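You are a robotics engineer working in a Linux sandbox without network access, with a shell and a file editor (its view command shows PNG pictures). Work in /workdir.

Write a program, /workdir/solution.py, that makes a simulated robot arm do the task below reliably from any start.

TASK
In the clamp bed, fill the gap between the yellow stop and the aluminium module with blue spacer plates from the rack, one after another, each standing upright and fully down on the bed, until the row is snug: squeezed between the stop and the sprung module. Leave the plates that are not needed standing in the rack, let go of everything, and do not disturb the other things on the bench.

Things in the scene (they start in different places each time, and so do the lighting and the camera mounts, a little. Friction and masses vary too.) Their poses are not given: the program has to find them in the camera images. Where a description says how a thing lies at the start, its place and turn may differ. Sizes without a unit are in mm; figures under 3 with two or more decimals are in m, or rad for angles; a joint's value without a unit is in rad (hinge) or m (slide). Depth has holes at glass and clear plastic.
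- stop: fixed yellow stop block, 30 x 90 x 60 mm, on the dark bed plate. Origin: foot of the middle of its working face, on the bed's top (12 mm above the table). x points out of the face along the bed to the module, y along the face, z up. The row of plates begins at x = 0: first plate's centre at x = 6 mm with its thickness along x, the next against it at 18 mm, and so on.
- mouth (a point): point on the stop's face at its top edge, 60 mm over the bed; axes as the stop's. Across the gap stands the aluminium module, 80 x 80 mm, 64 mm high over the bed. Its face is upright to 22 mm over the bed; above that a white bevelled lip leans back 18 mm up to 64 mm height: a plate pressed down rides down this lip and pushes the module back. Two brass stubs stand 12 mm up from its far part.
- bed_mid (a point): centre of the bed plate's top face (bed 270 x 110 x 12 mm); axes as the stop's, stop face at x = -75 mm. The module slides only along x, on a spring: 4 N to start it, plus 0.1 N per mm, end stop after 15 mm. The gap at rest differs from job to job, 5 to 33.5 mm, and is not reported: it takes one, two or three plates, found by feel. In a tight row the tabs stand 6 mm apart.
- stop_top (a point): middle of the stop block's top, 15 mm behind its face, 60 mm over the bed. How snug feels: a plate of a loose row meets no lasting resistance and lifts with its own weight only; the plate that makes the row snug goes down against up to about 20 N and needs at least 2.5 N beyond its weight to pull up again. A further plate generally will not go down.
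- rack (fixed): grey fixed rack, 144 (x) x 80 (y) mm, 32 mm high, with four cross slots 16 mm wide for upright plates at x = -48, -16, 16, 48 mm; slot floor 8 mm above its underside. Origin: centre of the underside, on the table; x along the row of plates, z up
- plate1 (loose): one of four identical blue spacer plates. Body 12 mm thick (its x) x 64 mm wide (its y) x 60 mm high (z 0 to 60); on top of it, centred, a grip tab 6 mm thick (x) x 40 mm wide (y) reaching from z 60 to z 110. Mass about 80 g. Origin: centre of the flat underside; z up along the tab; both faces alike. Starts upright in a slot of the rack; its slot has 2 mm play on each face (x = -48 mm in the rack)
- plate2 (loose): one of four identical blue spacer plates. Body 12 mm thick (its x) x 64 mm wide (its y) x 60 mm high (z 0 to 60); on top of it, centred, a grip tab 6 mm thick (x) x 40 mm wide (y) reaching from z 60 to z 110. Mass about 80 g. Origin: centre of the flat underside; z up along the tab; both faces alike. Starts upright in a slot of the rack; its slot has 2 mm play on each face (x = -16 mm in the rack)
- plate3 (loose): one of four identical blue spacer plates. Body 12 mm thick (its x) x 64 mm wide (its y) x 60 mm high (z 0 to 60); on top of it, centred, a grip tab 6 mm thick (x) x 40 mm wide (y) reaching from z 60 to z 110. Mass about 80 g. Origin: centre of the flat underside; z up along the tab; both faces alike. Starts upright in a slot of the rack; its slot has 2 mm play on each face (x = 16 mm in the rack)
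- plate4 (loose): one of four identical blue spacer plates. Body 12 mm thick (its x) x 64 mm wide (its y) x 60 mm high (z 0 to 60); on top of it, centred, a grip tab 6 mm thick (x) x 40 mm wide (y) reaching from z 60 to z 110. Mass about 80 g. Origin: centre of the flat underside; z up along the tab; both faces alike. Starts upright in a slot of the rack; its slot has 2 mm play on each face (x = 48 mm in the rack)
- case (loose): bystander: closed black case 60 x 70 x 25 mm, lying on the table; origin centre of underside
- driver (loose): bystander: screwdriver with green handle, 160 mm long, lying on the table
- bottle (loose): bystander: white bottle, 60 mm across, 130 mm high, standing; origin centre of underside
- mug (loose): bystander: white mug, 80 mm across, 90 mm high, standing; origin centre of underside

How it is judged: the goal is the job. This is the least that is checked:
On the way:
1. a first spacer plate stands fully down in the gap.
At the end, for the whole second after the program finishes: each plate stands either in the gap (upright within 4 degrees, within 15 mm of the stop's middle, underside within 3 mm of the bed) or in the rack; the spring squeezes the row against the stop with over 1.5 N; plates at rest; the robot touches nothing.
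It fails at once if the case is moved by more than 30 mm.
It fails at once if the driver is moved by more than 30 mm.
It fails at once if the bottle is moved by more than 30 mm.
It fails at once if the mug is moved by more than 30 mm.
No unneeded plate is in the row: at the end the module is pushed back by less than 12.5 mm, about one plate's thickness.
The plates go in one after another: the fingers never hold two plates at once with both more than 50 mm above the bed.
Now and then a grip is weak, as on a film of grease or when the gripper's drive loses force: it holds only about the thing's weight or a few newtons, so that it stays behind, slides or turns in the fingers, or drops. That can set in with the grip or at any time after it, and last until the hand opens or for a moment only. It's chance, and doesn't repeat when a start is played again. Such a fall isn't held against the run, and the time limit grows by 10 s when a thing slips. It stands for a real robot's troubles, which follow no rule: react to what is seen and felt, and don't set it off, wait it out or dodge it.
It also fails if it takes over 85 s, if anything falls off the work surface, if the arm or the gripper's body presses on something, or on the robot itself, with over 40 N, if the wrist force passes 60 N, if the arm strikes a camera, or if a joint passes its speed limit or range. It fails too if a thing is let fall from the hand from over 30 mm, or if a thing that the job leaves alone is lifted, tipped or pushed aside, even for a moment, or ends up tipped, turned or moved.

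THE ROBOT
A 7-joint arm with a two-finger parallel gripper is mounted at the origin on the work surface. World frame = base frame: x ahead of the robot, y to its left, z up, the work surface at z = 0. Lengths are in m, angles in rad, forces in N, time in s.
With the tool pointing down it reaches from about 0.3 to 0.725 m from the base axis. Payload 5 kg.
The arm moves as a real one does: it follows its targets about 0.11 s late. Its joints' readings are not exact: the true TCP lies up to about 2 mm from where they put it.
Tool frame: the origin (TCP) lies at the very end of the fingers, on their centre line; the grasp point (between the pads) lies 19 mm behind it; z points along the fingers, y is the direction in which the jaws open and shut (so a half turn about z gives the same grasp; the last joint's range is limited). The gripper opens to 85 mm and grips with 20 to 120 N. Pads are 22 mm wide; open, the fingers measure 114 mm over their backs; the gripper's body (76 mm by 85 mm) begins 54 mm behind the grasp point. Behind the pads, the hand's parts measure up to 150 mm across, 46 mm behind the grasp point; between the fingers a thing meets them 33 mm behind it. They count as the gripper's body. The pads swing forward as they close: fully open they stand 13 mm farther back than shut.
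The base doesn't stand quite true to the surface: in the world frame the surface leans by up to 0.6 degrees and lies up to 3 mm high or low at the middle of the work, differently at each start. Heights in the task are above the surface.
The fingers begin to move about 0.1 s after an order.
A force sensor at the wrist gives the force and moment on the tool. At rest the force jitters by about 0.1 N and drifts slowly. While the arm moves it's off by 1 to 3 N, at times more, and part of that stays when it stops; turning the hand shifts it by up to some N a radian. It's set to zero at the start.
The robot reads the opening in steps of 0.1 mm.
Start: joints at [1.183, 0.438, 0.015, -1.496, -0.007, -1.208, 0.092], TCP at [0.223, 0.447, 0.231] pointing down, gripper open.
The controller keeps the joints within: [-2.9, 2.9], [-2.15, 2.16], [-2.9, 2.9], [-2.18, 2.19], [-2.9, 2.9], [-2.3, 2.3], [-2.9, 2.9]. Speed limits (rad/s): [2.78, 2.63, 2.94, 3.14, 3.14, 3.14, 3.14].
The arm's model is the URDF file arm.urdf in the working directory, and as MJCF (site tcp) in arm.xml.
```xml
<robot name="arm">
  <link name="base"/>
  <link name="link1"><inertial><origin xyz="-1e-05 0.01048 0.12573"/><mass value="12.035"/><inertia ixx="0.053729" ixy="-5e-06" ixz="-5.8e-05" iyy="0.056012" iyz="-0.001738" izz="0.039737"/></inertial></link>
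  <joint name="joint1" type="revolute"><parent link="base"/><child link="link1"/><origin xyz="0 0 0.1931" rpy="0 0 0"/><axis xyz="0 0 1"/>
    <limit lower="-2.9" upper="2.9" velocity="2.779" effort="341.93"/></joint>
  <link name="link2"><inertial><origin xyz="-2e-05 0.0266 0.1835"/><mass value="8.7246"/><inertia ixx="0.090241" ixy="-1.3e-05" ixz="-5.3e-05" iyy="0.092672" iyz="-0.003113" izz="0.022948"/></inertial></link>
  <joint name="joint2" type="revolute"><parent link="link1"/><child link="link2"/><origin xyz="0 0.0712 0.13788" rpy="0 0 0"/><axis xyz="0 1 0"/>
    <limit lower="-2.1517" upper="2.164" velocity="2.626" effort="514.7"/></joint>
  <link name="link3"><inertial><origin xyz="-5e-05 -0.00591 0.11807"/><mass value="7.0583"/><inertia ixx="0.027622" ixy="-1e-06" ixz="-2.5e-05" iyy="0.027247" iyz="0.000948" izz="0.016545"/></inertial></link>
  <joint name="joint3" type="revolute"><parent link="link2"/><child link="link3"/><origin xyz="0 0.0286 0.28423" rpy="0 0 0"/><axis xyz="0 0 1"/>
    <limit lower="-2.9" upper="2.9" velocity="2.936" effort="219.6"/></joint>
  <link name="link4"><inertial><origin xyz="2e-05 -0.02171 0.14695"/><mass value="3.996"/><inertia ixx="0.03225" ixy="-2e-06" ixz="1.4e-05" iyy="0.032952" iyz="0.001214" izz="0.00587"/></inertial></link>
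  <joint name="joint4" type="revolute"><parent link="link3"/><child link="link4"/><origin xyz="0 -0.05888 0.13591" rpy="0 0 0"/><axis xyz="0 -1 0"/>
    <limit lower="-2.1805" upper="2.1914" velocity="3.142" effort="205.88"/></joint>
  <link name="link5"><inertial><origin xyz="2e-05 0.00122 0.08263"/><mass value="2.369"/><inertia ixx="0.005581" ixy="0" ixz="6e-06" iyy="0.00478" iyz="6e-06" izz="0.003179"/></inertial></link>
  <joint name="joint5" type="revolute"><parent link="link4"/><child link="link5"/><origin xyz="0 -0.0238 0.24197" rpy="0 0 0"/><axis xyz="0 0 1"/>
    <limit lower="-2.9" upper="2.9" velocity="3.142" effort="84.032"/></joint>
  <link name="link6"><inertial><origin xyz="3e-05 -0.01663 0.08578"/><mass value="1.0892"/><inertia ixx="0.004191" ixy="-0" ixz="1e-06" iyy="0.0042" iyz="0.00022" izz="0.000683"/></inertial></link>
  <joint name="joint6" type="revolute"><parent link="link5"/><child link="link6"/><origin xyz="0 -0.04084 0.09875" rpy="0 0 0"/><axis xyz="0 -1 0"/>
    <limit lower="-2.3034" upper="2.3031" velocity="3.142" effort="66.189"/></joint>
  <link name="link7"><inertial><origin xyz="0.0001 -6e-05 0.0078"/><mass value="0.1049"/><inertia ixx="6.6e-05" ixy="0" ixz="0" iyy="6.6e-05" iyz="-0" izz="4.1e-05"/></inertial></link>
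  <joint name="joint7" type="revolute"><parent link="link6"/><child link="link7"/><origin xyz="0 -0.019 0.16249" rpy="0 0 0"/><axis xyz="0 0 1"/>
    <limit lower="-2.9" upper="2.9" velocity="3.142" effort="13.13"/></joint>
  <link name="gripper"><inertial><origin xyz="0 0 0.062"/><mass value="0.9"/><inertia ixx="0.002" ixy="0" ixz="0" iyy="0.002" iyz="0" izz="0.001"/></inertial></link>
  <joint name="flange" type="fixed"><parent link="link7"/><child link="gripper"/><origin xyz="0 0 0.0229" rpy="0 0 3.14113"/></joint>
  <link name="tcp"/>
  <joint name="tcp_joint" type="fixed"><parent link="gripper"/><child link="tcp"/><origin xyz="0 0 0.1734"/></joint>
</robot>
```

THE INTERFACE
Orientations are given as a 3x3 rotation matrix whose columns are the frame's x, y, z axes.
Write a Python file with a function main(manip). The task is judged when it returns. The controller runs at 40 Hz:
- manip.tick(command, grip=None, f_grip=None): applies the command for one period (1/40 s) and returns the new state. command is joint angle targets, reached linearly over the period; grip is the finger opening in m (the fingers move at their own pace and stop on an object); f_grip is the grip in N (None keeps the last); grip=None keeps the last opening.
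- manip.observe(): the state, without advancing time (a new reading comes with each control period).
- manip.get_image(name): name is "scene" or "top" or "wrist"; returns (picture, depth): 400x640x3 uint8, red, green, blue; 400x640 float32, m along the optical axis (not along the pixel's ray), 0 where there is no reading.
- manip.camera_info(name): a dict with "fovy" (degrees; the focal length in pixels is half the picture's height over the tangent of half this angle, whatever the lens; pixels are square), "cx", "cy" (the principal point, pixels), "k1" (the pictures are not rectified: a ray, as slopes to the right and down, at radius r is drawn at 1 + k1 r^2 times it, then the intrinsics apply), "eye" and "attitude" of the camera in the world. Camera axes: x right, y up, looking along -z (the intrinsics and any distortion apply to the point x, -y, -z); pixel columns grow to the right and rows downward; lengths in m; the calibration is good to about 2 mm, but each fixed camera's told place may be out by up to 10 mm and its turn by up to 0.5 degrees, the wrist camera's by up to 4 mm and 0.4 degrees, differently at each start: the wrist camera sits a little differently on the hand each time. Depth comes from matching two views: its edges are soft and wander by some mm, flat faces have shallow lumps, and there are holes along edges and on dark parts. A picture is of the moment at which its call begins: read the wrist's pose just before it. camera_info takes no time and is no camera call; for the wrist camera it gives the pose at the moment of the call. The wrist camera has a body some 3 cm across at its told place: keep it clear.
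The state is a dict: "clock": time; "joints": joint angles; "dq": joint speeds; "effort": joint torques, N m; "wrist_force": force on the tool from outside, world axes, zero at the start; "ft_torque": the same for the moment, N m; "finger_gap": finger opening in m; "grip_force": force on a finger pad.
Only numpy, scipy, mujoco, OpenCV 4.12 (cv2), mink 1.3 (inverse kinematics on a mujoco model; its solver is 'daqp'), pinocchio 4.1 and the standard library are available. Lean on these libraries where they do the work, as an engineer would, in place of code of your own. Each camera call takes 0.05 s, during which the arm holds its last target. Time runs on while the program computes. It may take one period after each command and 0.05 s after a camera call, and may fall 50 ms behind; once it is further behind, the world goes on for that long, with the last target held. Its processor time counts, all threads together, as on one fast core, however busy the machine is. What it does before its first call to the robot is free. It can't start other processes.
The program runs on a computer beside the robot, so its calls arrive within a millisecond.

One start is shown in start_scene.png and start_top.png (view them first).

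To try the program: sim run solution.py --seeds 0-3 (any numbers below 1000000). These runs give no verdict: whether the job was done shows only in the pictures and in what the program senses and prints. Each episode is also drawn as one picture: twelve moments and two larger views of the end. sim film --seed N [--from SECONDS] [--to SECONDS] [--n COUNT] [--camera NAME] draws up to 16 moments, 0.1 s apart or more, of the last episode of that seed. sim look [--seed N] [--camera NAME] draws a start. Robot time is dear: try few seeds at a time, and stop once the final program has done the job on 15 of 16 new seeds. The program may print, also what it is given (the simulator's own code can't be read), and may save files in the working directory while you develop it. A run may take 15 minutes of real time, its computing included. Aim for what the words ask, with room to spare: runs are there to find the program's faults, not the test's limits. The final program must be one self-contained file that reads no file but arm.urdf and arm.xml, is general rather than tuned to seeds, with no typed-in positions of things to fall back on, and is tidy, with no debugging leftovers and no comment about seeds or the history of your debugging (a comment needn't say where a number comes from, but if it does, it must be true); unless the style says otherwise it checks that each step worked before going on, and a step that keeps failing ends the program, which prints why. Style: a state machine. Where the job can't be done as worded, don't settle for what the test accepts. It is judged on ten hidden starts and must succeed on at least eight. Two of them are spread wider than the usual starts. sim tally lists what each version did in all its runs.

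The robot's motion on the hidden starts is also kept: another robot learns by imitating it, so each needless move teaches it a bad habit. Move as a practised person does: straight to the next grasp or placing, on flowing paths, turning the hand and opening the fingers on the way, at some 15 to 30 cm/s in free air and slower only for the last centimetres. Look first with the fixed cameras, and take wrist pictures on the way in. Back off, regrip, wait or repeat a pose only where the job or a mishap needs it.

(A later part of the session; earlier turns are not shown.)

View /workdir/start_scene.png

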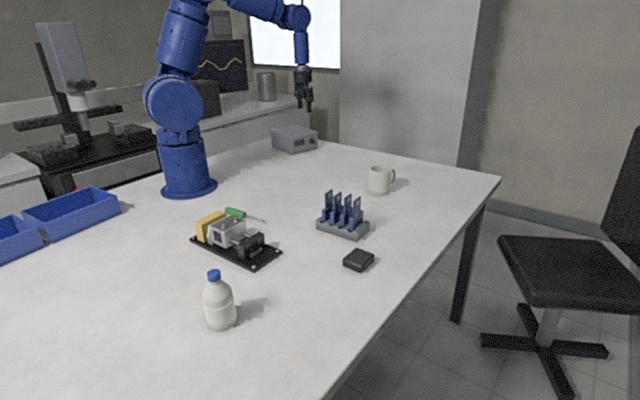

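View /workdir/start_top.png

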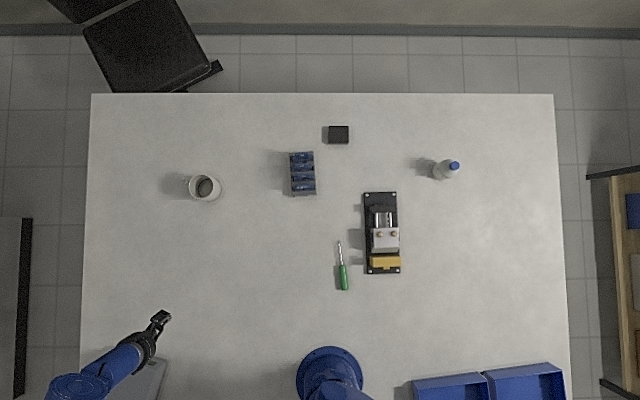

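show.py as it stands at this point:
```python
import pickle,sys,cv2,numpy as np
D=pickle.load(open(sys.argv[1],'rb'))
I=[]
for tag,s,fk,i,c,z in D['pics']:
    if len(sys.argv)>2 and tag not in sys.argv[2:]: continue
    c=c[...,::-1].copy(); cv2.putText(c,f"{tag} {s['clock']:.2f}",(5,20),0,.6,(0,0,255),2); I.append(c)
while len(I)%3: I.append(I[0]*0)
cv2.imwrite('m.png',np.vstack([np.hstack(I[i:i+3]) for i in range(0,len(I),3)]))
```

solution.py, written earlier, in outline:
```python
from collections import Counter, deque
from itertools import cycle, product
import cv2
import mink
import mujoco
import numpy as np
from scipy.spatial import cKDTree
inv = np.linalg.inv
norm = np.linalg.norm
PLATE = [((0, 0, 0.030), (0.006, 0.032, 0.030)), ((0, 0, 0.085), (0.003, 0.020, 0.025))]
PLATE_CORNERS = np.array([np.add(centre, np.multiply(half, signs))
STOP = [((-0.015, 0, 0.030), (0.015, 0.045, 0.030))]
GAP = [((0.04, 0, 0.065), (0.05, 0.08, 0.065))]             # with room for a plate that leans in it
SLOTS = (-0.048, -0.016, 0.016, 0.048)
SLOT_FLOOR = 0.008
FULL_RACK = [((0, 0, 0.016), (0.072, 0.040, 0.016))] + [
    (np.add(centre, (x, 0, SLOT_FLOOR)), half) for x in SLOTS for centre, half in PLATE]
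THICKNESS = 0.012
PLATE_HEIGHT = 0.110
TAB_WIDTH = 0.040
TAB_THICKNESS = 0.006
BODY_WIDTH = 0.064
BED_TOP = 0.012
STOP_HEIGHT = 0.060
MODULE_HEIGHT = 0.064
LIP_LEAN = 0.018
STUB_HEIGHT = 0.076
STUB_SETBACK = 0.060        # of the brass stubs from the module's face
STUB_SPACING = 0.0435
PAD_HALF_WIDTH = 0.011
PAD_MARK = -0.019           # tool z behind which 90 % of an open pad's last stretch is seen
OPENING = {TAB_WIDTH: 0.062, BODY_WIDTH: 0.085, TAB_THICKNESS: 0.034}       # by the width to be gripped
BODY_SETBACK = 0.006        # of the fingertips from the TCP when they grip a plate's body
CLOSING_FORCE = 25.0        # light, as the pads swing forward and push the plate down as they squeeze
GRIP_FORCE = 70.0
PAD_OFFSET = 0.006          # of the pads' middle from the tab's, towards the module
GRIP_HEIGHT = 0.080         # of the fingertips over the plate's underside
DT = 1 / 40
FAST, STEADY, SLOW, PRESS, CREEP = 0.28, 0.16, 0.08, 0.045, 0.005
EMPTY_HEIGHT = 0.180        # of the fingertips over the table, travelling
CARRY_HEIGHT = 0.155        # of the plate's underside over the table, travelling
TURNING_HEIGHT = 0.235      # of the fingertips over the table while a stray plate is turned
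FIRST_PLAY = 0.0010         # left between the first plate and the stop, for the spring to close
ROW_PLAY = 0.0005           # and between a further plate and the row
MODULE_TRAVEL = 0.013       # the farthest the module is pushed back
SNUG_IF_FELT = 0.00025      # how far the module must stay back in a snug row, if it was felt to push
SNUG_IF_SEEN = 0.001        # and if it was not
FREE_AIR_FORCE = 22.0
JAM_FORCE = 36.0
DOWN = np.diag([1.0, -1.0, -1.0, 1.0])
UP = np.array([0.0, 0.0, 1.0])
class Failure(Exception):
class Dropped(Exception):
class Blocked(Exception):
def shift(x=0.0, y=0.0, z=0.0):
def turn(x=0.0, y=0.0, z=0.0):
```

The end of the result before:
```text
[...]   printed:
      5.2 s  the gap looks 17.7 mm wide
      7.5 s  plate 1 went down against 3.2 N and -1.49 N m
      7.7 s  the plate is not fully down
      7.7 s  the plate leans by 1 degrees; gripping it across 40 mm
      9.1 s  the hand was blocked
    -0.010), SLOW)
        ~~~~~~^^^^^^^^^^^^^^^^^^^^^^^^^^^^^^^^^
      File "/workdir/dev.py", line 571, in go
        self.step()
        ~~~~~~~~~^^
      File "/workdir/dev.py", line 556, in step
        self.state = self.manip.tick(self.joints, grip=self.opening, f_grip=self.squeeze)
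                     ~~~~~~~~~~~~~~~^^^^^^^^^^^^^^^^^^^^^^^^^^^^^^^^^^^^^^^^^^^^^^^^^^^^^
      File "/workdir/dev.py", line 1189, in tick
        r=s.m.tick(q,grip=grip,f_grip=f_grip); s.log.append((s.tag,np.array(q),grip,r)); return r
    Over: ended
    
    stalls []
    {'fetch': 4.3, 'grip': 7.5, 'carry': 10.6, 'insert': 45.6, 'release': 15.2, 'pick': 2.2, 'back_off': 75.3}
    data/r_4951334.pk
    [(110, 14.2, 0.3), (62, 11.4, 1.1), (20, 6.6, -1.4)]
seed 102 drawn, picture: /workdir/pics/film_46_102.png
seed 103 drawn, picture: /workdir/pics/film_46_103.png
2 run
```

```bash
cd /workdir && cat a4.py; python a4.py data/r_4951334.pk 4.6 9.3 2
```

```bash
cd /workdir && python a4.py data/r_4920716.pk 5.8 8.8 3
```

```text
from t5 import *
import sys
np.set_printoptions(precision=2,suppress=True,linewidth=170,floatmode='fixed')
D=pickle.load(open(sys.argv[1],'rb')); t0,t1=float(sys.argv[2]),float(sys.argv[3]); ev=int(sys.argv[4])
S=D['stops'][0]; G=TAB_GRASP
for n,(tag,q,g,s) in enumerate(D['log']):
    if t0<s['clock']<t1 and n%ev==0:
        c=(inv(S)@fk(q)@inv(G))[:3,3]*1000; p=pp(inv(S)@fk(s['joints'])@inv(G))
        print(tag,'%.2f'%s['clock'],c,p,s['wrist_force']@S[:3,:3],'%.2f'%(s['ft_torque']@S[:3,1]),'%.1f %.0f'%(s['finger_gap']*1000,s['grip_force']))
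for tag,s,_,i,c,z in D['pics'][3:]:
    if not t0<s['clock']<t1 or 'wrist' not in tag: continue
    T=fk(s['joints']); v=View(M(i,c,z),'wrist',T[:3,:3]@D['mount'])
    p=plate_near(v,T@inv(G),[r for r in D['row'] if local(r,T[:3,3])[0]>.011]); mo=find_module(v,S)
    print(tag,round(s['clock'],2),p is not None and (pp(G@inv(T)@p),pp(inv(S)@p)),mo is not None and mo*1000,'table',pp(inv(S)@seated(S,find_table(v),.012)))
carry 4.62 [ 62.80 113.59 134.74] [ 74.45 141.66 134.13  -1.42  -0.09   0.05] [ 1.05  0.99 -0.24] 0.01 38.3 71
carry 4.67 [ 57.36 100.64 134.72] [ 68.73 128.16 134.22  -1.15  -0.10   0.05] [ 0.20  0.16 -2.49] 0.01 38.3 71
carry 4.72 [ 51.92  87.69 134.71] [ 62.98 114.63 134.33  -0.89  -0.12   0.05] [-0.65 -1.56 -1.46] 0.03 38.3 71
carry 4.78 [ 46.48  74.74 134.69] [ 57.06 101.10 134.37  -0.64  -0.13   0.04] [-0.47  0.46 -0.12] -0.01 38.3 71
carry 4.83 [ 41.04  61.79 134.68] [ 50.76  87.69 134.35  -0.39  -0.13   0.04] [-0.02 -0.85 -0.48] -0.01 38.3 71
carry 4.92 [ 35.59  48.86 134.57] [ 38.48  63.87 134.34  -0.38  -0.13   0.04] [-3.49 -2.48 -2.57] 0.08 38.3 71
carry 4.97 [ 30.11  36.14 133.95] [ 34.84  55.39 134.82  -0.11  -0.23   0.02] [-1.33 -1.90 -1.14] 0.04 38.3 71
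carry 5.03 [ 24.72  24.22 132.14] [ 32.39  46.36 135.91   0.41  -0.45  -0.05] [-1.87  0.03  0.04] 0.01 38.3 71
carry 5.08 [ 19.84  14.15 128.60] [ 29.55  36.00 136.51   0.85  -0.67  -0.10] [-0.86 -1.59  0.74] -0.01 38.3 71
carry 5.12 [ 15.89   6.86 123.15] [ 25.09  25.37 135.61   1.10  -0.72  -0.10] [-0.30 -2.04 -0.37] -0.02 38.3 71
carry 5.17 [ 13.11   2.58 116.18] [ 19.25  15.95 132.57   1.18  -0.57  -0.01] [-2.34 -0.60  0.57] 0.17 38.3 71
insert 5.28 [ 11.39   0.72 108.33] [ 15.38   2.10 123.60   1.21  -0.74  -0.13] [-0.51 -2.25 -0.54] 0.05 38.3 71
insert 5.33 [ 10.40   0.24 100.11] [ 14.54   0.30 118.06   1.39  -0.69  -0.11] [-1.76 -0.48  1.20] 0.05 38.3 71
insert 5.38 [ 9.84  0.17 91.78] [ 14.55   0.16 111.06   1.59  -0.69  -0.11] [-0.24  0.63  0.64] -0.02 38.3 71
insert 5.42 [ 9.58  0.12 83.68] [ 13.76   0.62 102.97   1.63  -0.62  -0.07] [ 1.02  0.54 -0.13] -0.00 38.3 71
insert 5.47 [ 9.55  0.06 76.25] [12.80  1.18 94.51  1.62 -0.53 -0.01] [ 0.46 -0.79 -0.28] 0.02 38.3 71
insert 5.53 [ 9.64  0.01 69.86] [12.17  1.56 86.29  1.52 -0.47  0.03] [ 0.19  0.15 -1.18] 0.03 38.3 71
insert 5.58 [ 9.73 -0.01 64.57] [11.86  1.79 78.68  1.17 -0.42  0.06] [ 0.24 -0.78 -1.02] 0.00 38.3 71
insert 5.62 [ 9.68 -0.02 60.12] [11.77  1.85 71.94  0.91 -0.38  0.08] [-0.81 -0.88 -1.53] 0.03 38.3 71
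insert 5.67 [ 9.42 -0.02 56.05] [11.72  1.62 66.13  0.67 -0.36  0.08] [-0.47 -0.11 -0.61] 0.00 38.3 71
insert 5.72 [ 8.93 -0.02 52.07] [11.36  1.07 61.18  0.50 -0.34  0.04] [-0.33  1.27 -0.70] 0.02 38.3 71
insert 5.78 [ 8.29 -0.02 48.24] [10.76  0.50 56.83  0.38 -0.32 -0.00] [-0.52  0.70 -0.78] 0.02 38.3 71
insert 5.83 [ 7.65 -0.02 44.70] [10.02  0.16 52.81  0.31 -0.31 -0.04] [-0.11 -0.72 -1.05] 0.01 38.3 71
insert 5.88 [ 7.16 -0.02 41.59] [ 9.25  0.16 49.02  0.28 -0.29 -0.06] [-0.17  0.23 -0.83] 0.02 38.3 71
insert 5.92 [ 6.90 -0.02 38.88] [ 8.51  0.45 45.47  0.27 -0.27 -0.06] [-0.11  0.70 -0.91] 0.02 38.3 71
insert 5.97 [ 6.80 -0.02 36.48] [ 7.95  0.80 42.28  0.27 -0.25 -0.05] [-0.68  0.26 -0.54] 0.01 38.3 71
insert 6.03 [ 6.79 -0.02 34.23] [ 7.63  0.98 39.52  0.27 -0.25 -0.05] [-0.05 -0.83 -1.20] 0.02 38.3 71
insert 6.08 [ 6.79 -0.02 31.99] [ 7.57  1.00 37.07  0.27 -0.25 -0.06] [-0.34 -0.53 -0.79] 0.02 38.3 71
insert 6.17 [ 6.79 -0.02 29.75] [ 7.42  0.73 32.73  0.19 -0.26 -0.06] [ 0.30 -0.44 -1.01] -0.00 38.3 71
insert 6.22 [ 6.79 -0.02 27.52] [ 6.96  0.49 31.14  0.14 -0.23 -0.04] [ 0.05  0.01 -0.02] -0.12 38.3 71
insert 6.28 [ 6.79 -0.02 25.29] [ 7.03 -0.09 29.72  0.09 -0.27 -0.07] [0.07 0.04 0.08] -0.13 38.3 71
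insert 6.33 [ 6.79 -0.02 23.05] [ 7.06 -0.63 28.06  0.04 -0.32 -0.10] [ 0.84 -0.45 -0.52] -0.19 38.3 71
insert 6.38 [ 6.79 -0.02 20.82] [ 6.92 -1.00 26.08  0.00 -0.34 -0.11] [ 1.96 -0.04 -0.99] -0.38 38.3 71
insert 6.42 [ 6.79 -0.02 18.60] [ 6.77 -1.21 23.86 -0.05 -0.34 -0.12] [2.57 0.06 0.37] -0.64 38.3 71
insert 6.47 [ 6.79 -0.02 16.37] [ 6.65 -1.34 21.54 -0.09 -0.34 -0.12] [4.02 0.30 0.80] -0.86 38.3 71
insert 6.53 [ 6.79 -0.02 14.14] [ 6.57 -1.44 19.19 -0.10 -0.34 -0.12] [4.66 0.08 1.57] -1.03 38.3 71
insert 6.58 [ 6.79 -0.02 11.92] [ 6.52 -1.48 16.87 -0.11 -0.33 -0.11] [ 4.95 -0.53  1.46] -1.18 38.3 71
insert 6.62 [ 6.79 -0.02  9.69] [ 6.51 -1.55 14.62 -0.11 -0.34 -0.12] [ 5.03 -0.65  1.52] -1.33 38.3 71
insert 6.67 [ 6.79 -0.02  7.49] [ 6.54 -1.62 12.38 -0.12 -0.34 -0.12] [ 5.95 -0.44  1.84] -1.41 38.3 71
insert 6.72 [ 6.79 -0.02  5.45] [ 6.59 -1.70 10.20 -0.12 -0.35 -0.13] [ 6.67 -0.53  2.17] -1.48 38.3 71
insert 6.78 [ 6.79 -0.02  3.74] [ 6.64 -1.78  8.08 -0.13 -0.36 -0.14] [ 6.14 -0.65  3.14] -1.56 38.3 71
insert 6.83 [ 6.79 -0.02  2.50] [ 6.67 -1.82  6.07 -0.13 -0.36 -0.14] [ 6.60 -0.50  2.31] -1.68 38.3 71
insert 6.88 [ 6.79 -0.02  1.73] [ 6.68 -1.86  4.34 -0.13 -0.37 -0.14] [ 8.13 -0.15  2.80] -1.79 38.3 71
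insert 6.92 [ 6.79 -0.02  1.30] [ 6.70 -1.89  3.00 -0.13 -0.37 -0.14] [ 8.79 -0.63  2.31] -1.91 38.3 71
insert 6.97 [ 6.79 -0.02  1.02] [ 6.78 -1.81  2.07 -0.12 -0.37 -0.13] [ 8.39 -1.61  2.31] -1.76 38.3 71
insert 7.03 [ 6.79 -0.02  0.77] [ 6.92 -1.55  1.47 -0.10 -0.37 -0.11] [ 7.35 -2.12  1.76] -1.56 38.3 71
insert 7.08 [ 6.79 -0.02  0.52] [ 6.97 -1.36  1.11 -0.10 -0.37 -0.09] [ 6.74 -1.56  1.71] -1.48 38.3 71
insert 7.12 [ 6.79 -0.02  0.27] [ 6.99 -1.29  0.91 -0.09 -0.38 -0.09] [ 6.54 -0.92  2.39] -1.47 38.3 71
insert 7.17 [ 6.79 -0.02  0.02] [ 7.00 -1.28  0.75 -0.11 -0.38 -0.09] [ 6.81 -0.66  2.43] -1.49 38.3 71
insert 7.22 [ 6.79 -0.02 -0.23] [ 7.02 -1.29  0.58 -0.14 -0.39 -0.09] [ 6.95 -0.52  2.21] -1.48 38.3 71
insert 7.28 [ 6.79 -0.02 -0.48] [ 7.04 -1.29  0.38 -0.14 -0.39 -0.09] [ 6.81 -0.62  2.11] -1.46 38.3 71
insert 7.33 [ 6.79 -0.02 -0.73] [ 7.05 -1.29  0.13 -0.14 -0.40 -0.09] [ 6.97 -0.77  2.25] -1.47 38.3 71
insert 7.38 [ 6.79 -0.02 -0.98] [ 7.06 -1.27 -0.13 -0.14 -0.40 -0.09] [ 7.23 -0.82  2.18] -1.48 38.3 71
insert 7.42 [ 6.79 -0.02 -1.23] [ 7.07 -1.25 -0.40 -0.14 -0.40 -0.09] [ 6.89 -0.38  2.33] -1.47 38.3 71
insert 7.47 [ 6.79 -0.02 -1.48] [ 7.12 -1.32 -0.57 -0.14 -0.40 -0.09] [ 6.51 -0.71  9.66] -1.38 38.3 72
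release 7.53 [ 6.79 -0.02 -1.48] [ 7.18 -1.40 -0.63 -0.14 -0.41 -0.10] [ 5.93 -0.75 13.86] -1.25 38.3 72
release 7.58 [ 6.79 -0.02 -1.48] [ 7.22 -1.43 -0.64 -0.15 -0.42 -0.10] [ 5.69 -0.32 13.87] -1.22 38.3 72
release 7.62 [ 6.79 -0.02 -1.48] [ 6.73 -1.26 -0.92 -0.19 -0.37 -0.08] [ 0.41 -0.91  1.10] -0.04 44.2 0
release 7.67 [ 6.79 -0.02 -1.48] [ 5.99 -0.91 -1.41 -0.21 -0.30 -0.03] [-0.34 -0.93  0.63] 0.01 51.6 0
pick 7.78 [ 6.79 -0.03 -1.45] [ 5.17 -1.06 -1.88 -0.17 -0.20 -0.04] [-0.01 -0.80  0.07] 0.02 61.9 0
pick 7.83 [ 6.82 -0.05 -1.25] [ 5.43 -0.80 -1.98 -0.12 -0.21 -0.03] [-0.39 -0.34  0.08] 0.02 61.9 0
pick 7.88 [ 6.90 -0.12 -0.67] [ 5.82 -0.39 -2.08 -0.07 -0.22 -0.01] [-0.14 -0.05  0.31] 0.02 61.9 0
pick 7.92 [ 7.05 -0.25  0.42] [ 6.10 -0.19 -2.12 -0.01 -0.22 -0.01] [-0.14 -0.02 -0.03] 0.01 61.9 0
pick 7.97 [ 7.28 -0.43  2.02] [ 6.11 -0.34 -2.11 -0.03 -0.20 -0.04] [ 0.20 -0.38 -0.28] 0.00 61.9 0
pick 8.03 [ 7.56 -0.66  4.00] [ 4.79 -0.16 -1.84 -0.06 -0.00 -0.01] [-0.37 -0.40 -0.19] 0.01 61.9 0
pick 8.07 [ 7.86 -0.92  6.14] [ 3.11 -0.16 -0.54 -0.13  0.31  0.05] [-1.51 -0.11 -0.45] 0.04 61.9 0
pick 8.12 [ 8.15 -1.16  8.23] [ 3.14 -1.39  1.76 -0.19  0.49 -0.01] [-1.93 -0.78 -0.78] 0.03 61.9 0
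pick 8.18 [ 8.40 -1.37 10.05] [ 4.34 -2.85  4.61 -0.21  0.59 -0.13] [-1.00 -1.40 -0.15] 0.02 61.9 0
pick 8.22 [ 8.59 -1.53 11.41] [ 5.79 -3.75  7.34 -0.18  0.68 -0.24] [-0.86 -1.10  0.20] 0.01 61.9 0
pick 8.28 [ 8.71 -1.63 12.23] [ 7.06 -3.98  9.59 -0.10  0.78 -0.32] [-0.39 -0.84 -0.03] -0.01 61.9 0
pick 8.32 [ 8.76 -1.67 12.60] [ 7.95 -3.70 11.17 -0.02  0.89 -0.36] [-0.62 -0.58 -0.12] -0.00 61.9 0
pick 8.38 [ 8.77 -1.68 12.69] [ 8.46 -3.18 12.09  0.07  0.97 -0.38] [-0.86 -1.00  0.40] 0.00 61.9 0
pick 8.43 [ 8.77 -1.68 12.69] [ 8.58 -2.62 12.48  0.13  1.04 -0.37] [-0.22 -0.79  0.19] 0.00 61.9 0
grip 8.47 [ 8.77 -1.68 12.69] [ 8.47 -2.17 12.56  0.16  1.10 -0.35] [-0.24 -0.50  0.29] 0.00 61.9 0
grip 8.53 [ 8.77 -1.68 12.69] [ 8.44 -1.84 12.56  0.18  1.12 -0.33] [-0.23 -0.15  0.25] 0.00 61.9 0
grip 8.57 [ 8.77 -1.68 12.69] [ 8.59 -1.47 12.49  0.21  1.12 -0.30] [-0.65 -0.58 -0.31] 0.00 56.2 0
grip 8.62 [ 8.77 -1.68 12.69] [ 8.74 -1.19 12.45  0.23  1.12 -0.28] [-0.55 -0.30 -0.38] 0.00 48.9 0
grip 8.68 [ 8.77 -1.68 12.69] [ 8.73 -1.13 12.44  0.24  1.12 -0.27] [-0.70 -0.71 -0.14] 0.06 41.3 0
grip 8.72 [ 8.77 -1.68 12.69] [ 8.86 -1.26 12.53  0.24  1.12 -0.29] [-0.51 -0.37  3.21] 0.05 39.1 26
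insert 8.78 [ 8.77 -1.68 12.69] [ 9.17 -1.60 12.81  0.24  1.08 -0.32] [-1.23 -0.17  6.88] 0.17 37.4 69
insert 8.82 [ 8.78 -1.68 12.60] [ 9.46 -1.71 12.88  0.25  1.06 -0.33] [-0.20  0.44  2.36] 0.06 37.3 70
insert 8.88 [ 8.78 -1.68 12.24] [ 9.44 -1.72 12.88  0.25  1.06 -0.33] [-0.46  0.45  2.59] 0.09 37.3 70
insert 8.93 [ 8.80 -1.68 11.42] [ 9.46 -1.71 12.88  0.25  1.06 -0.33] [-0.50  0.43  2.42] 0.10 37.3 70
insert 8.97 [ 8.83 -1.67 10.08] [ 9.44 -1.71 12.88  0.25  1.06 -0.33] [-0.57  0.49  2.46] 0.09 37.3 70
insert 9.03 [ 8.87 -1.67  8.29] [ 9.44 -1.70 12.87  0.25  1.06 -0.33] [-0.46  0.45  2.52] 0.09 37.3 70
insert 9.07 [ 8.91 -1.66  6.31] [ 9.98 -2.09 12.69  0.32  0.98 -0.39] [-0.60  1.04 17.19] 0.39 37.3 71
back_off 9.12 [10.75 -2.37 16.47] [11.26 -2.45 12.20  0.45  0.76 -0.47] [-2.74  7.82 74.82] 1.29 37.4 76
carry:wrist 4.83 (array([ 0.26, -0.40,  0.14, -0.35,  0.25, -0.33]), array([ 51.02,  87.29, 134.49,  -0.74,   0.12,  -0.29])) [18.40  1.81] table [0.00 0.00 0.00 0.00 0.00 0.00]
carry:wrist 5.17 (array([ 0.21, -0.72, -0.08, -0.08,  0.27, -0.56]), array([ 19.48,  15.23, 132.48,   1.10,  -0.30,  -0.57])) [17.69  1.07] table [ 0.00  0.00 -0.26 -0.00 -0.02  0.03]
insert:wrist 6.1 (array([ 0.30, -0.66,  0.11, -0.21,  0.22,  0.05]), array([ 7.93,  0.30, 36.05,  0.06, -0.05, -0.01])) [18.68  1.16] table [ 0.00  0.00 -0.53 -0.00 -0.01  0.05]
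release:wrist 7.67 (array([ 2.59,  0.17,  0.84,  0.43,  1.43, -0.25]), array([ 8.57, -0.75, -0.56,  0.22,  1.13, -0.29])) [18.83  1.19] table [ 0.00  0.00 -0.65 -0.00 -0.02  0.05]
```

```text
carry 5.85 [ 22.14 -34.84 150.43] [ 23.63 -53.25 153.56   1.54  -0.82   0.46] [-1.23  2.84 -0.37] 0.01 38.3 71
carry 5.92 [ 21.12 -15.76 149.13] [ 22.85 -38.87 152.75   1.22  -0.79   0.48] [ 1.16 -0.14 -0.22] 0.01 38.3 71
carry 6.00 [ 18.83  -3.12 143.35] [ 22.40 -25.23 152.38   0.45  -0.81   0.44] [-1.21 -0.45  0.09] 0.02 38.3 71
carry 6.08 [ 15.44   1.18 132.13] [ 21.44  -9.85 149.06   0.08  -0.85   0.50] [ 2.30  2.20 -0.68] -0.12 38.3 71
carry 6.15 [ 12.33   0.70 118.38] [ 17.36   1.32 140.20   0.16  -0.60   0.37] [-1.11  1.71 -0.37] 0.01 38.3 71
insert 6.28 [ 10.41   0.05 105.31] [ 10.74   3.84 120.96   0.07  -0.17  -0.01] [-2.22  0.53 -1.92] 0.10 38.3 71
insert 6.35 [ 9.50  0.00 93.26] [ 10.88   1.22 112.06  -0.21  -0.31  -0.08] [-1.12 -0.40 -1.96] -0.01 38.3 71
insert 6.42 [ 9.33  0.01 82.12] [ 10.97  -0.65 101.77  -0.39  -0.42  -0.11] [-0.06 -0.59 -1.70] -0.01 38.3 71
insert 6.50 [ 9.62  0.01 72.65] [10.18 -1.22 90.52 -0.42 -0.37 -0.13] [ 0.22 -0.46 -1.12] 0.01 38.3 71
insert 6.58 [ 9.85  0.01 65.09] [ 9.87 -1.44 80.04 -0.43 -0.31 -0.17] [ 0.15 -0.13 -0.99] 0.02 38.3 71
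insert 6.65 [ 9.71  0.01 58.76] [10.35 -1.28 70.93 -0.43 -0.31 -0.17] [ 0.11  0.56 -1.09] -0.01 38.3 71
insert 6.72 [ 9.07  0.01 52.77] [10.29 -0.70 62.93 -0.45 -0.26 -0.12] [0.61 0.20 1.02] -0.00 38.3 71
insert 6.80 [ 8.10  0.01 47.12] [ 9.90 -0.75 55.88 -0.47 -0.23 -0.11] [-0.17  1.58 -0.26] -0.01 38.3 71
insert 6.88 [ 7.30  0.01 42.29] [ 8.95 -1.09 49.61 -0.56 -0.19 -0.11] [ 0.24 -0.08  0.22] -0.01 38.3 71
insert 6.95 [ 6.97  0.01 38.36] [ 7.91 -1.61 44.34 -0.61 -0.15 -0.11] [-0.43 -0.15 -1.69] -0.01 38.3 71
insert 7.03 [ 6.93  0.01 34.93] [ 7.45 -1.90 40.24 -0.66 -0.16 -0.11] [-0.28  0.70 -1.40] 0.01 38.3 71
insert 7.10 [ 6.93  0.01 31.57] [ 7.62 -1.84 36.89 -0.69 -0.20 -0.09] [ 0.76  0.34 -0.29] -0.01 38.3 71
insert 7.22 [ 6.93  0.01 28.22] [ 7.49 -1.95 32.13 -0.73 -0.18 -0.11] [-0.28 -0.05 -0.97] 0.01 38.3 71
insert 7.30 [ 6.93  0.01 24.84] [ 7.87 -1.79 29.79 -0.75 -0.23 -0.08] [ 0.23  0.16 -0.91] -0.01 38.3 71
insert 7.38 [ 6.93  0.01 21.42] [ 7.77 -1.21 26.73 -0.73 -0.23 -0.04] [ 0.26  0.36 -0.34] -0.02 38.3 71
insert 7.45 [ 6.93  0.01 17.98] [ 7.05 -0.16 23.07 -0.66 -0.16  0.02] [ 0.92 -0.18  6.69] -0.01 38.3 71
insert 7.53 [ 6.93  0.01 14.51] [ 6.98  0.82 19.51 -0.60 -0.16  0.09] [1.26 0.34 2.23] -0.19 38.3 71
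insert 7.60 [ 6.93  0.01 11.05] [ 6.91  1.20 15.92 -0.58 -0.16  0.12] [ 2.89 -0.86  2.78] -0.39 38.3 71
insert 7.67 [6.93 0.01 7.68] [ 6.92  1.19 12.37 -0.56 -0.16  0.10] [2.95 1.18 2.76] -0.41 38.3 71
insert 7.75 [6.93 0.01 4.88] [ 6.91  0.83  8.91 -0.52 -0.16  0.04] [2.94 0.77 2.08] -0.50 38.3 71
insert 7.83 [6.93 0.01 3.15] [ 6.87  0.67  5.78 -0.54 -0.16  0.01] [ 4.22 -0.18  3.49] -0.70 38.3 71
insert 7.90 [6.93 0.01 2.37] [ 6.85  0.57  3.55 -0.51 -0.15 -0.02] [5.28 0.20 3.71] -0.88 38.3 71
insert 7.97 [6.93 0.01 1.97] [ 6.85  0.55  2.41 -0.49 -0.15 -0.03] [ 5.36 -0.40  4.01] -0.92 38.3 71
insert 8.05 [6.93 0.01 1.59] [ 6.88  0.62  2.03 -0.47 -0.17 -0.03] [ 4.97 -0.95  3.49] -0.83 38.3 71
insert 8.12 [6.93 0.01 1.22] [ 6.92  0.66  1.88 -0.47 -0.18 -0.03] [ 5.02 -1.39  3.81] -0.82 38.3 71
insert 8.20 [6.93 0.01 0.84] [ 6.91  0.71  1.69 -0.49 -0.19 -0.02] [ 5.14 -1.49  3.99] -0.83 38.3 71
insert 8.28 [6.93 0.01 0.47] [ 6.95  0.79  1.53 -0.48 -0.20 -0.02] [ 4.90 -1.83  3.81] -0.80 38.3 71
insert 8.35 [6.93 0.01 0.09] [ 6.98  0.85  1.37 -0.48 -0.21 -0.01] [ 4.50 -1.72  4.19] -0.76 38.3 71
release 8.43 [ 6.93  0.01 -0.16] [ 7.01  0.86  1.02 -0.47 -0.21 -0.01] [ 2.69 -2.11 24.77] -0.30 38.3 73
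release 8.50 [ 6.93  0.01 -0.16] [ 7.01  0.86  1.00 -0.47 -0.21 -0.02] [ 2.22 -2.14 28.90] -0.20 38.3 74
release 8.57 [ 6.93  0.01 -0.16] [ 6.25  0.63  0.19 -0.56 -0.12 -0.05] [-0.43 -0.54 -0.66] 0.00 47.9 0
fetch 8.70 [6.93 0.01 0.03] [ 5.51  0.25 -0.73 -0.56 -0.03 -0.10] [0.03 0.12 0.12] -0.00 61.9 0
fetch 8.78 [6.91 0.01 2.77] [ 5.39  0.55 -0.83 -0.54 -0.01 -0.08] [-0.02  0.05  0.24] -0.00 61.9 0
carry:wrist 6.15 (array([ 0.08, -1.43, -0.74,  0.56,  0.14, -0.52]), array([ 17.45,  -0.10, 139.44,   0.72,  -0.47,  -0.16])) [12.23  0.47] table [-0.00  0.00  0.35  0.00 -0.01 -0.02]
insert:wrist 7.1 (array([ 0.07, -0.28, -0.96,  0.50,  0.16, -0.20]), array([ 7.68, -2.12, 35.94, -0.20, -0.04, -0.29])) [12.83  0.78] table [-0.00  0.00  0.25  0.00 -0.00 -0.02]
release:wrist 8.6 (array([0.89, 0.20, 0.32, 0.85, 0.18, 0.21]), array([6.90, 0.73, 0.28, 0.30, 0.09, 0.15])) [13.00  1.03] table [-0.00  0.00  0.22  0.00 -0.00 -0.01]
```

```bash
cd /workdir && cat t5.py; ls -la data/*.pk | wc -l; ls -t data/*.pk | head -40; python show.py data/r_4951334.pk release:wrist insert:wrist
```

View /workdir/m.png

```text
import pickle,glob,time,os
from solution import *
from scipy.spatial.transform import Rotation
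np.set_printoptions(precision=2,suppress=True,linewidth=170)
class M:
    def __init__(s,i,c,z): s.i,s.c,s.z=i,c,z
    def camera_info(s,n): return s.i
    def get_image(s,n): return s.c,s.z
def pp(T): return None if T is None else np.r_[T[:3,3]*1000,Rotation.from_matrix(T[:3,:3]).as_euler('ZYX',degrees=True)]
m=mujoco.MjModel.from_xml_path('arm.xml');d=mujoco.MjData(m)
def fk(q):
    d.qpos[:]=q;mujoco.mj_kinematics(m,d);T=shift(*d.site_xpos[0]);T[:3,:3]=d.site_xmat[0].reshape(3,3);return T
def tm(f,*a):
    t=time.process_time(); r=f(*a); print('   [%s %d ms]'%(f.__name__,(time.process_time()-t)*1000),end=''); return r
if __name__=='__main__':
  for f in sorted(glob.glob('data/p0*'),key=os.path.getmtime):
    D=pickle.load(open(f,'rb')); v=tm(View,M(*D['top']),'top'); tb=find_table(v); print(pp(tm(spot_stop,v,tb)),pp(tm(spot_rack,v,tb)),find_mount_error(View(M(*D['wrist']),'wrist'),fk(D['s']['joints']),.0854)*1000)
  for f in sorted(glob.glob('data/p1*'),key=os.path.getmtime):
    D=pickle.load(open(f,'rb')); v=View(M(*D['top']),'top'); tb=find_table(v); st=spot_stop(v,tb); rk=spot_rack(v,tb)
    for tag,s,(p,R),i,c,z in D['pics'][1:]:
        v=View(M(i,c,z),'wrist')
        print(tag,pp(tm(locate_rack,v,rk) if 'rack' in tag else tm(locate_stop,v,st)))
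  D=pickle.load(open('data/p2_4920085.pk','rb'));S=D['stops'][0]; v=View(M(*D['pics'][0][3:]),'top');st=spot_stop(v,find_table(v))
  for tag,s,_,i,c,z in D['pics'][4:]:
    if 'grip' in tag: continue
    T=fk(s['joints']); v=tm(View,M(i,c,z),'wrist',T[:3,:3]@D['mount']); k='1' in tag
    p=tm(plate_near,v,T@inv(TAB_GRASP),[S@shift(.007,0,0)]*k); print(tag,p is not None and (pp(inv(S)@p),v.sees_through(p)))
    if 'carry' in tag:
        r=tm(locate_stop,v,st); e=tm(locate_row_end,v,S@shift(.012*k)); print(r is not None and pp(inv(S)@r),e is not None and pp(inv(S)@e),tm(find_module,v,S)*1000)
25
data/r_4920716.pk
data/r_4951334.pk
data/r_5174556.pk
data/r_5025153.pk
data/s8.pk
data/r_4693580.pk
data/r_4894124.pk
data/r_5254000.pk
data/s6.pk
data/r_4944903.pk
data/r_4883543.pk
data/r_5019094.pk
data/r_4920085.pk
data/flat0.pk
data/r_4915015.pk
data/p2_4920085.pk
data/p1_4920085.pk
data/p1_4894124.pk
data/p1_5019094.pk
data/p0_4883543.pk
data/p0_4915015.pk
data/p0_5019094.pk
data/p0_4944903.pk
data/p0_4894124.pk
data/p0_4920085.pk
```

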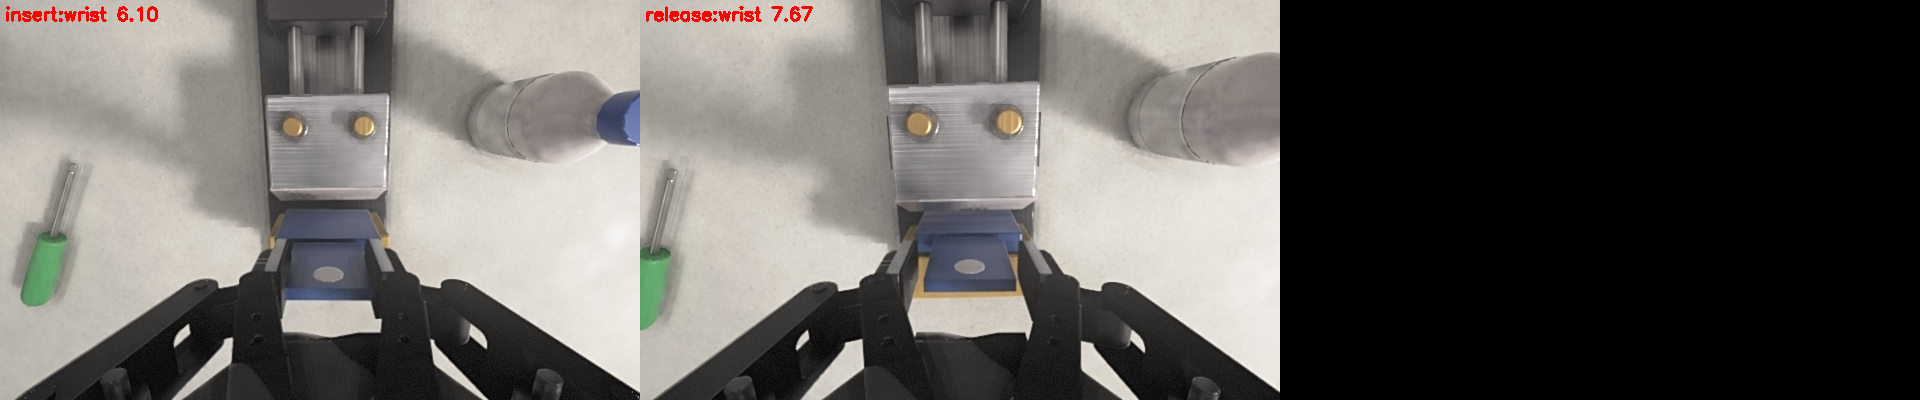

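```bash
cd /workdir && cat > t10.py <<'E'
from t5 import *
import solution as so, sys
# cases: wrist pictures in carry/insert/release with a reference fit
def cases():
    out=[]
    for f in sorted(glob.glob('data/r_*.pk'))+['data/s6.pk','data/s8.pk']:
        D=pickle.load(open(f,'rb'))
        if D.get('mount') is None: continue
        S=D['stops'][0]
        for tag,s,_,i,c,z in D['pics']:
            if tag not in('carry:wrist','insert:wrist','release:wrist'): continue
            T=fk(s['joints']); v=View(M(i,c,z),'wrist',T[:3,:3]@D['mount'])
            oth=[r for r in D['row'] if local(r,T[:3,3])[0]>.012]
            e=T@inv(TAB_GRASP)
            pts=v.within(e,(-.02,-.036,-.01),(.02,.036,.125),v.blue)
            for o in oth: pts=pts[distance_to(PLATE,o,pts)>.003]
            if len(pts)<300: print('skip',f,tag,len(pts)); continue
            p,sh=fit_boxes(PLATE,e,pts,v.eye,rounds=14)
            if sh<.85 or v.sees_through(p)>.05: print('skip',f,tag,sh); continue
            out.append((f,tag,round(s['clock'],1),v,p,oth))
    return out
C=cases(); print(len(C))
def test(fn,n=12,xr=.004,zr=.02):
    rng=np.random.default_rng(0); E=[];bad=Counter(); t=time.process_time()
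    for f,tag,c,v,p,oth in C:
        for k in range(n):
            e=p@shift(rng.uniform(-xr,xr),rng.uniform(-.001,.001),rng.uniform(-zr,zr)*(k%2))@shift(z=.08)@turn(y=rng.uniform(-.03,.03))@shift(z=-.08)
            q=fn(v,e,oth); d=np.nan if q is None else local(p,q[:3,3])[2]*1000; E.append(d)
            if not abs(d)<1: bad[(f[7:],tag[:3],c)]+=1
    E=np.array(E); print('ms',(time.process_time()-t)/len(E)*1000,'none',np.isnan(E).mean(),'>1',(abs(E)>1).mean(),'>3',(abs(E)>3).mean(),'>.5',(abs(E)>.5).mean(),bad.most_common(8))
if __name__=='__main__': test(plate_near)
E
OMP_NUM_THREADS=1 python t10.py
```

```text
skip data/r_4920085.pk carry:wrist 0.877742946708464
skip data/r_5019094.pk carry:wrist 0
105
ms 17.38097945793651 none 0.0 >1 0.06349206349206349 >3 0.05793650793650794 >.5 0.06428571428571428 [(('4951334.pk', 'car', 4.8), 5), (('4920085.pk', 'ins', 30.1), 4), (('4915015.pk', 'car', 13.9), 3), (('4920085.pk', 'car', 36.9), 3), (('4894124.pk', 'car', 4.9), 2), (('4894124.pk', 'ins', 28.4), 2), (('4915015.pk', 'car', 5.5), 2), (('4915015.pk', 'car', 36.3), 2)]
```

```bash
cd /workdir && cat > t11.py <<'E'
from t10 import *
def mk(xs,rescan,first=False):
  def pn(view, expected, others, free=(0, 1, 2, 3, 4, 5)):
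    points = np.vstack([view.within(expected, (-0.04, -0.036, -0.03), (0.04, 0.036, 0.135), view.blue),
                        view.within(expected, (-0.007, -0.016, 0.015), (0.008, 0.016, 0.125), ~view.blue)])
    points = thinned(points, 900)
    for other in others:
        points = points[distance_to(PLATE, other, points) > 0.003]
    if len(points) < 120:
        return None
    slides = [shift(x=x,z=z) for z in np.arange(-0.028, 0.025, 0.004) for x in xs]
    for swing in np.radians([0, 10, -10, 22, -22]):
        plate = expected @ shift(z=0.095) @ turn(y=swing) @ shift(z=-0.095)
        if first: plate,_=fit_boxes(PLATE,plate,points,view.eye,free,rounds=3)
        for _ in range(rescan):
            plate, share = fit_boxes(PLATE, scan(PLATE, plate, points, view.eye, slides), points, view.eye, free)
        if share > 0.75 and view.sees_through(plate) < 0.1:
            return plate
    return None
  return pn
for a in [((0,),2),((0,),1,True),((-.003,0,.003),1),((-.004,-.002,0,.002,.004),1),((-.003,0,.003),2),((-.002,0,.002),2)]:
    print(a); test(mk(*a))
E
OMP_NUM_THREADS=1 python t11.py
```

```text
skip data/r_4920085.pk carry:wrist 0.877742946708464
skip data/r_5019094.pk carry:wrist 0
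105
((0,), 2)
ms 23.91614265873016 none 0.0 >1 0.007142857142857143 >3 0.005555555555555556 >.5 0.007142857142857143 [(('4915015.pk', 'car', 13.6), 1), (('4920085.pk', 'car', 6.2), 1), (('4920085.pk', 'car', 28.8), 1), (('4920085.pk', 'ins', 30.1), 1), (('4920716.pk', 'car', 5.8), 1), (('4920716.pk', 'ins', 7.1), 1), (('4944903.pk', 'ins', 30.7), 1), (('4951334.pk', 'ins', 6.1), 1)]
((0,), 1, True)
ms 17.023565369047624 none 0.0 >1 0.0 >3 0.0 >.5 0.0 []
((-0.003, 0, 0.003), 1)
ms 19.475155786507933 none 0.0 >1 0.0 >3 0.0 >.5 0.0 []
((-0.004, -0.002, 0, 0.002, 0.004), 1)
ms 25.269645958730152 none 0.0 >1 0.0 >3 0.0 >.5 0.0 []
((-0.003, 0, 0.003), 2)
ms 32.23827857619049 none 0.0 >1 0.0 >3 0.0 >.5 0.0 []
((-0.002, 0, 0.002), 2)
ms 28.693398171428576 none 0.0 >1 0.0 >3 0.0 >.5 0.0 []
```

```bash
cd /workdir && sed -i '/^for a in/,$d' t11.py && cat >> t11.py <<'E'
for a in [((0,),1,True),((-.003,0,.003),1),((-.003,0,.003),1,True)]:
    print(a); test(mk(*a),n=30,xr=.007,zr=.026)
E
OMP_NUM_THREADS=1 python t11.py
```

```text
skip data/r_4920085.pk carry:wrist 0.877742946708464
skip data/r_5019094.pk carry:wrist 0
105
((0,), 1, True)
ms 13.317440909841268 none 0.0 >1 0.0019047619047619048 >3 0.0019047619047619048 >.5 0.0025396825396825397 [(('5025153.pk', 'car', 38.3), 2), (('4894124.pk', 'car', 4.9), 1), (('4915015.pk', 'car', 27.8), 1), (('4920085.pk', 'car', 14.3), 1), (('4920085.pk', 'car', 28.8), 1)]
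((-0.003, 0, 0.003), 1)
ms 13.881180575238096 none 0.0015873015873015873 >1 0.0419047619047619 >3 0.03873015873015873 >.5 0.04285714285714286 [(('4894124.pk', 'car', 4.9), 7), (('4915015.pk', 'car', 13.9), 4), (('5019094.pk', 'car', 14.2), 4), (('5019094.pk', 'car', 45.8), 4), (('5254000.pk', 'car', 5.0), 4), (('4693580.pk', 'car', 45.5), 3), (('4883543.pk', 'car', 20.7), 3), (('4883543.pk', 'ins', 21.6), 3)]
((-0.003, 0, 0.003), 1, True)
ms 13.942071294285718 none 0.0 >1 0.0006349206349206349 >3 0.0006349206349206349 >.5 0.0012698412698412698 [(('4920085.pk', 'car', 28.8), 1), (('5025153.pk', 'car', 38.3), 1)]
```

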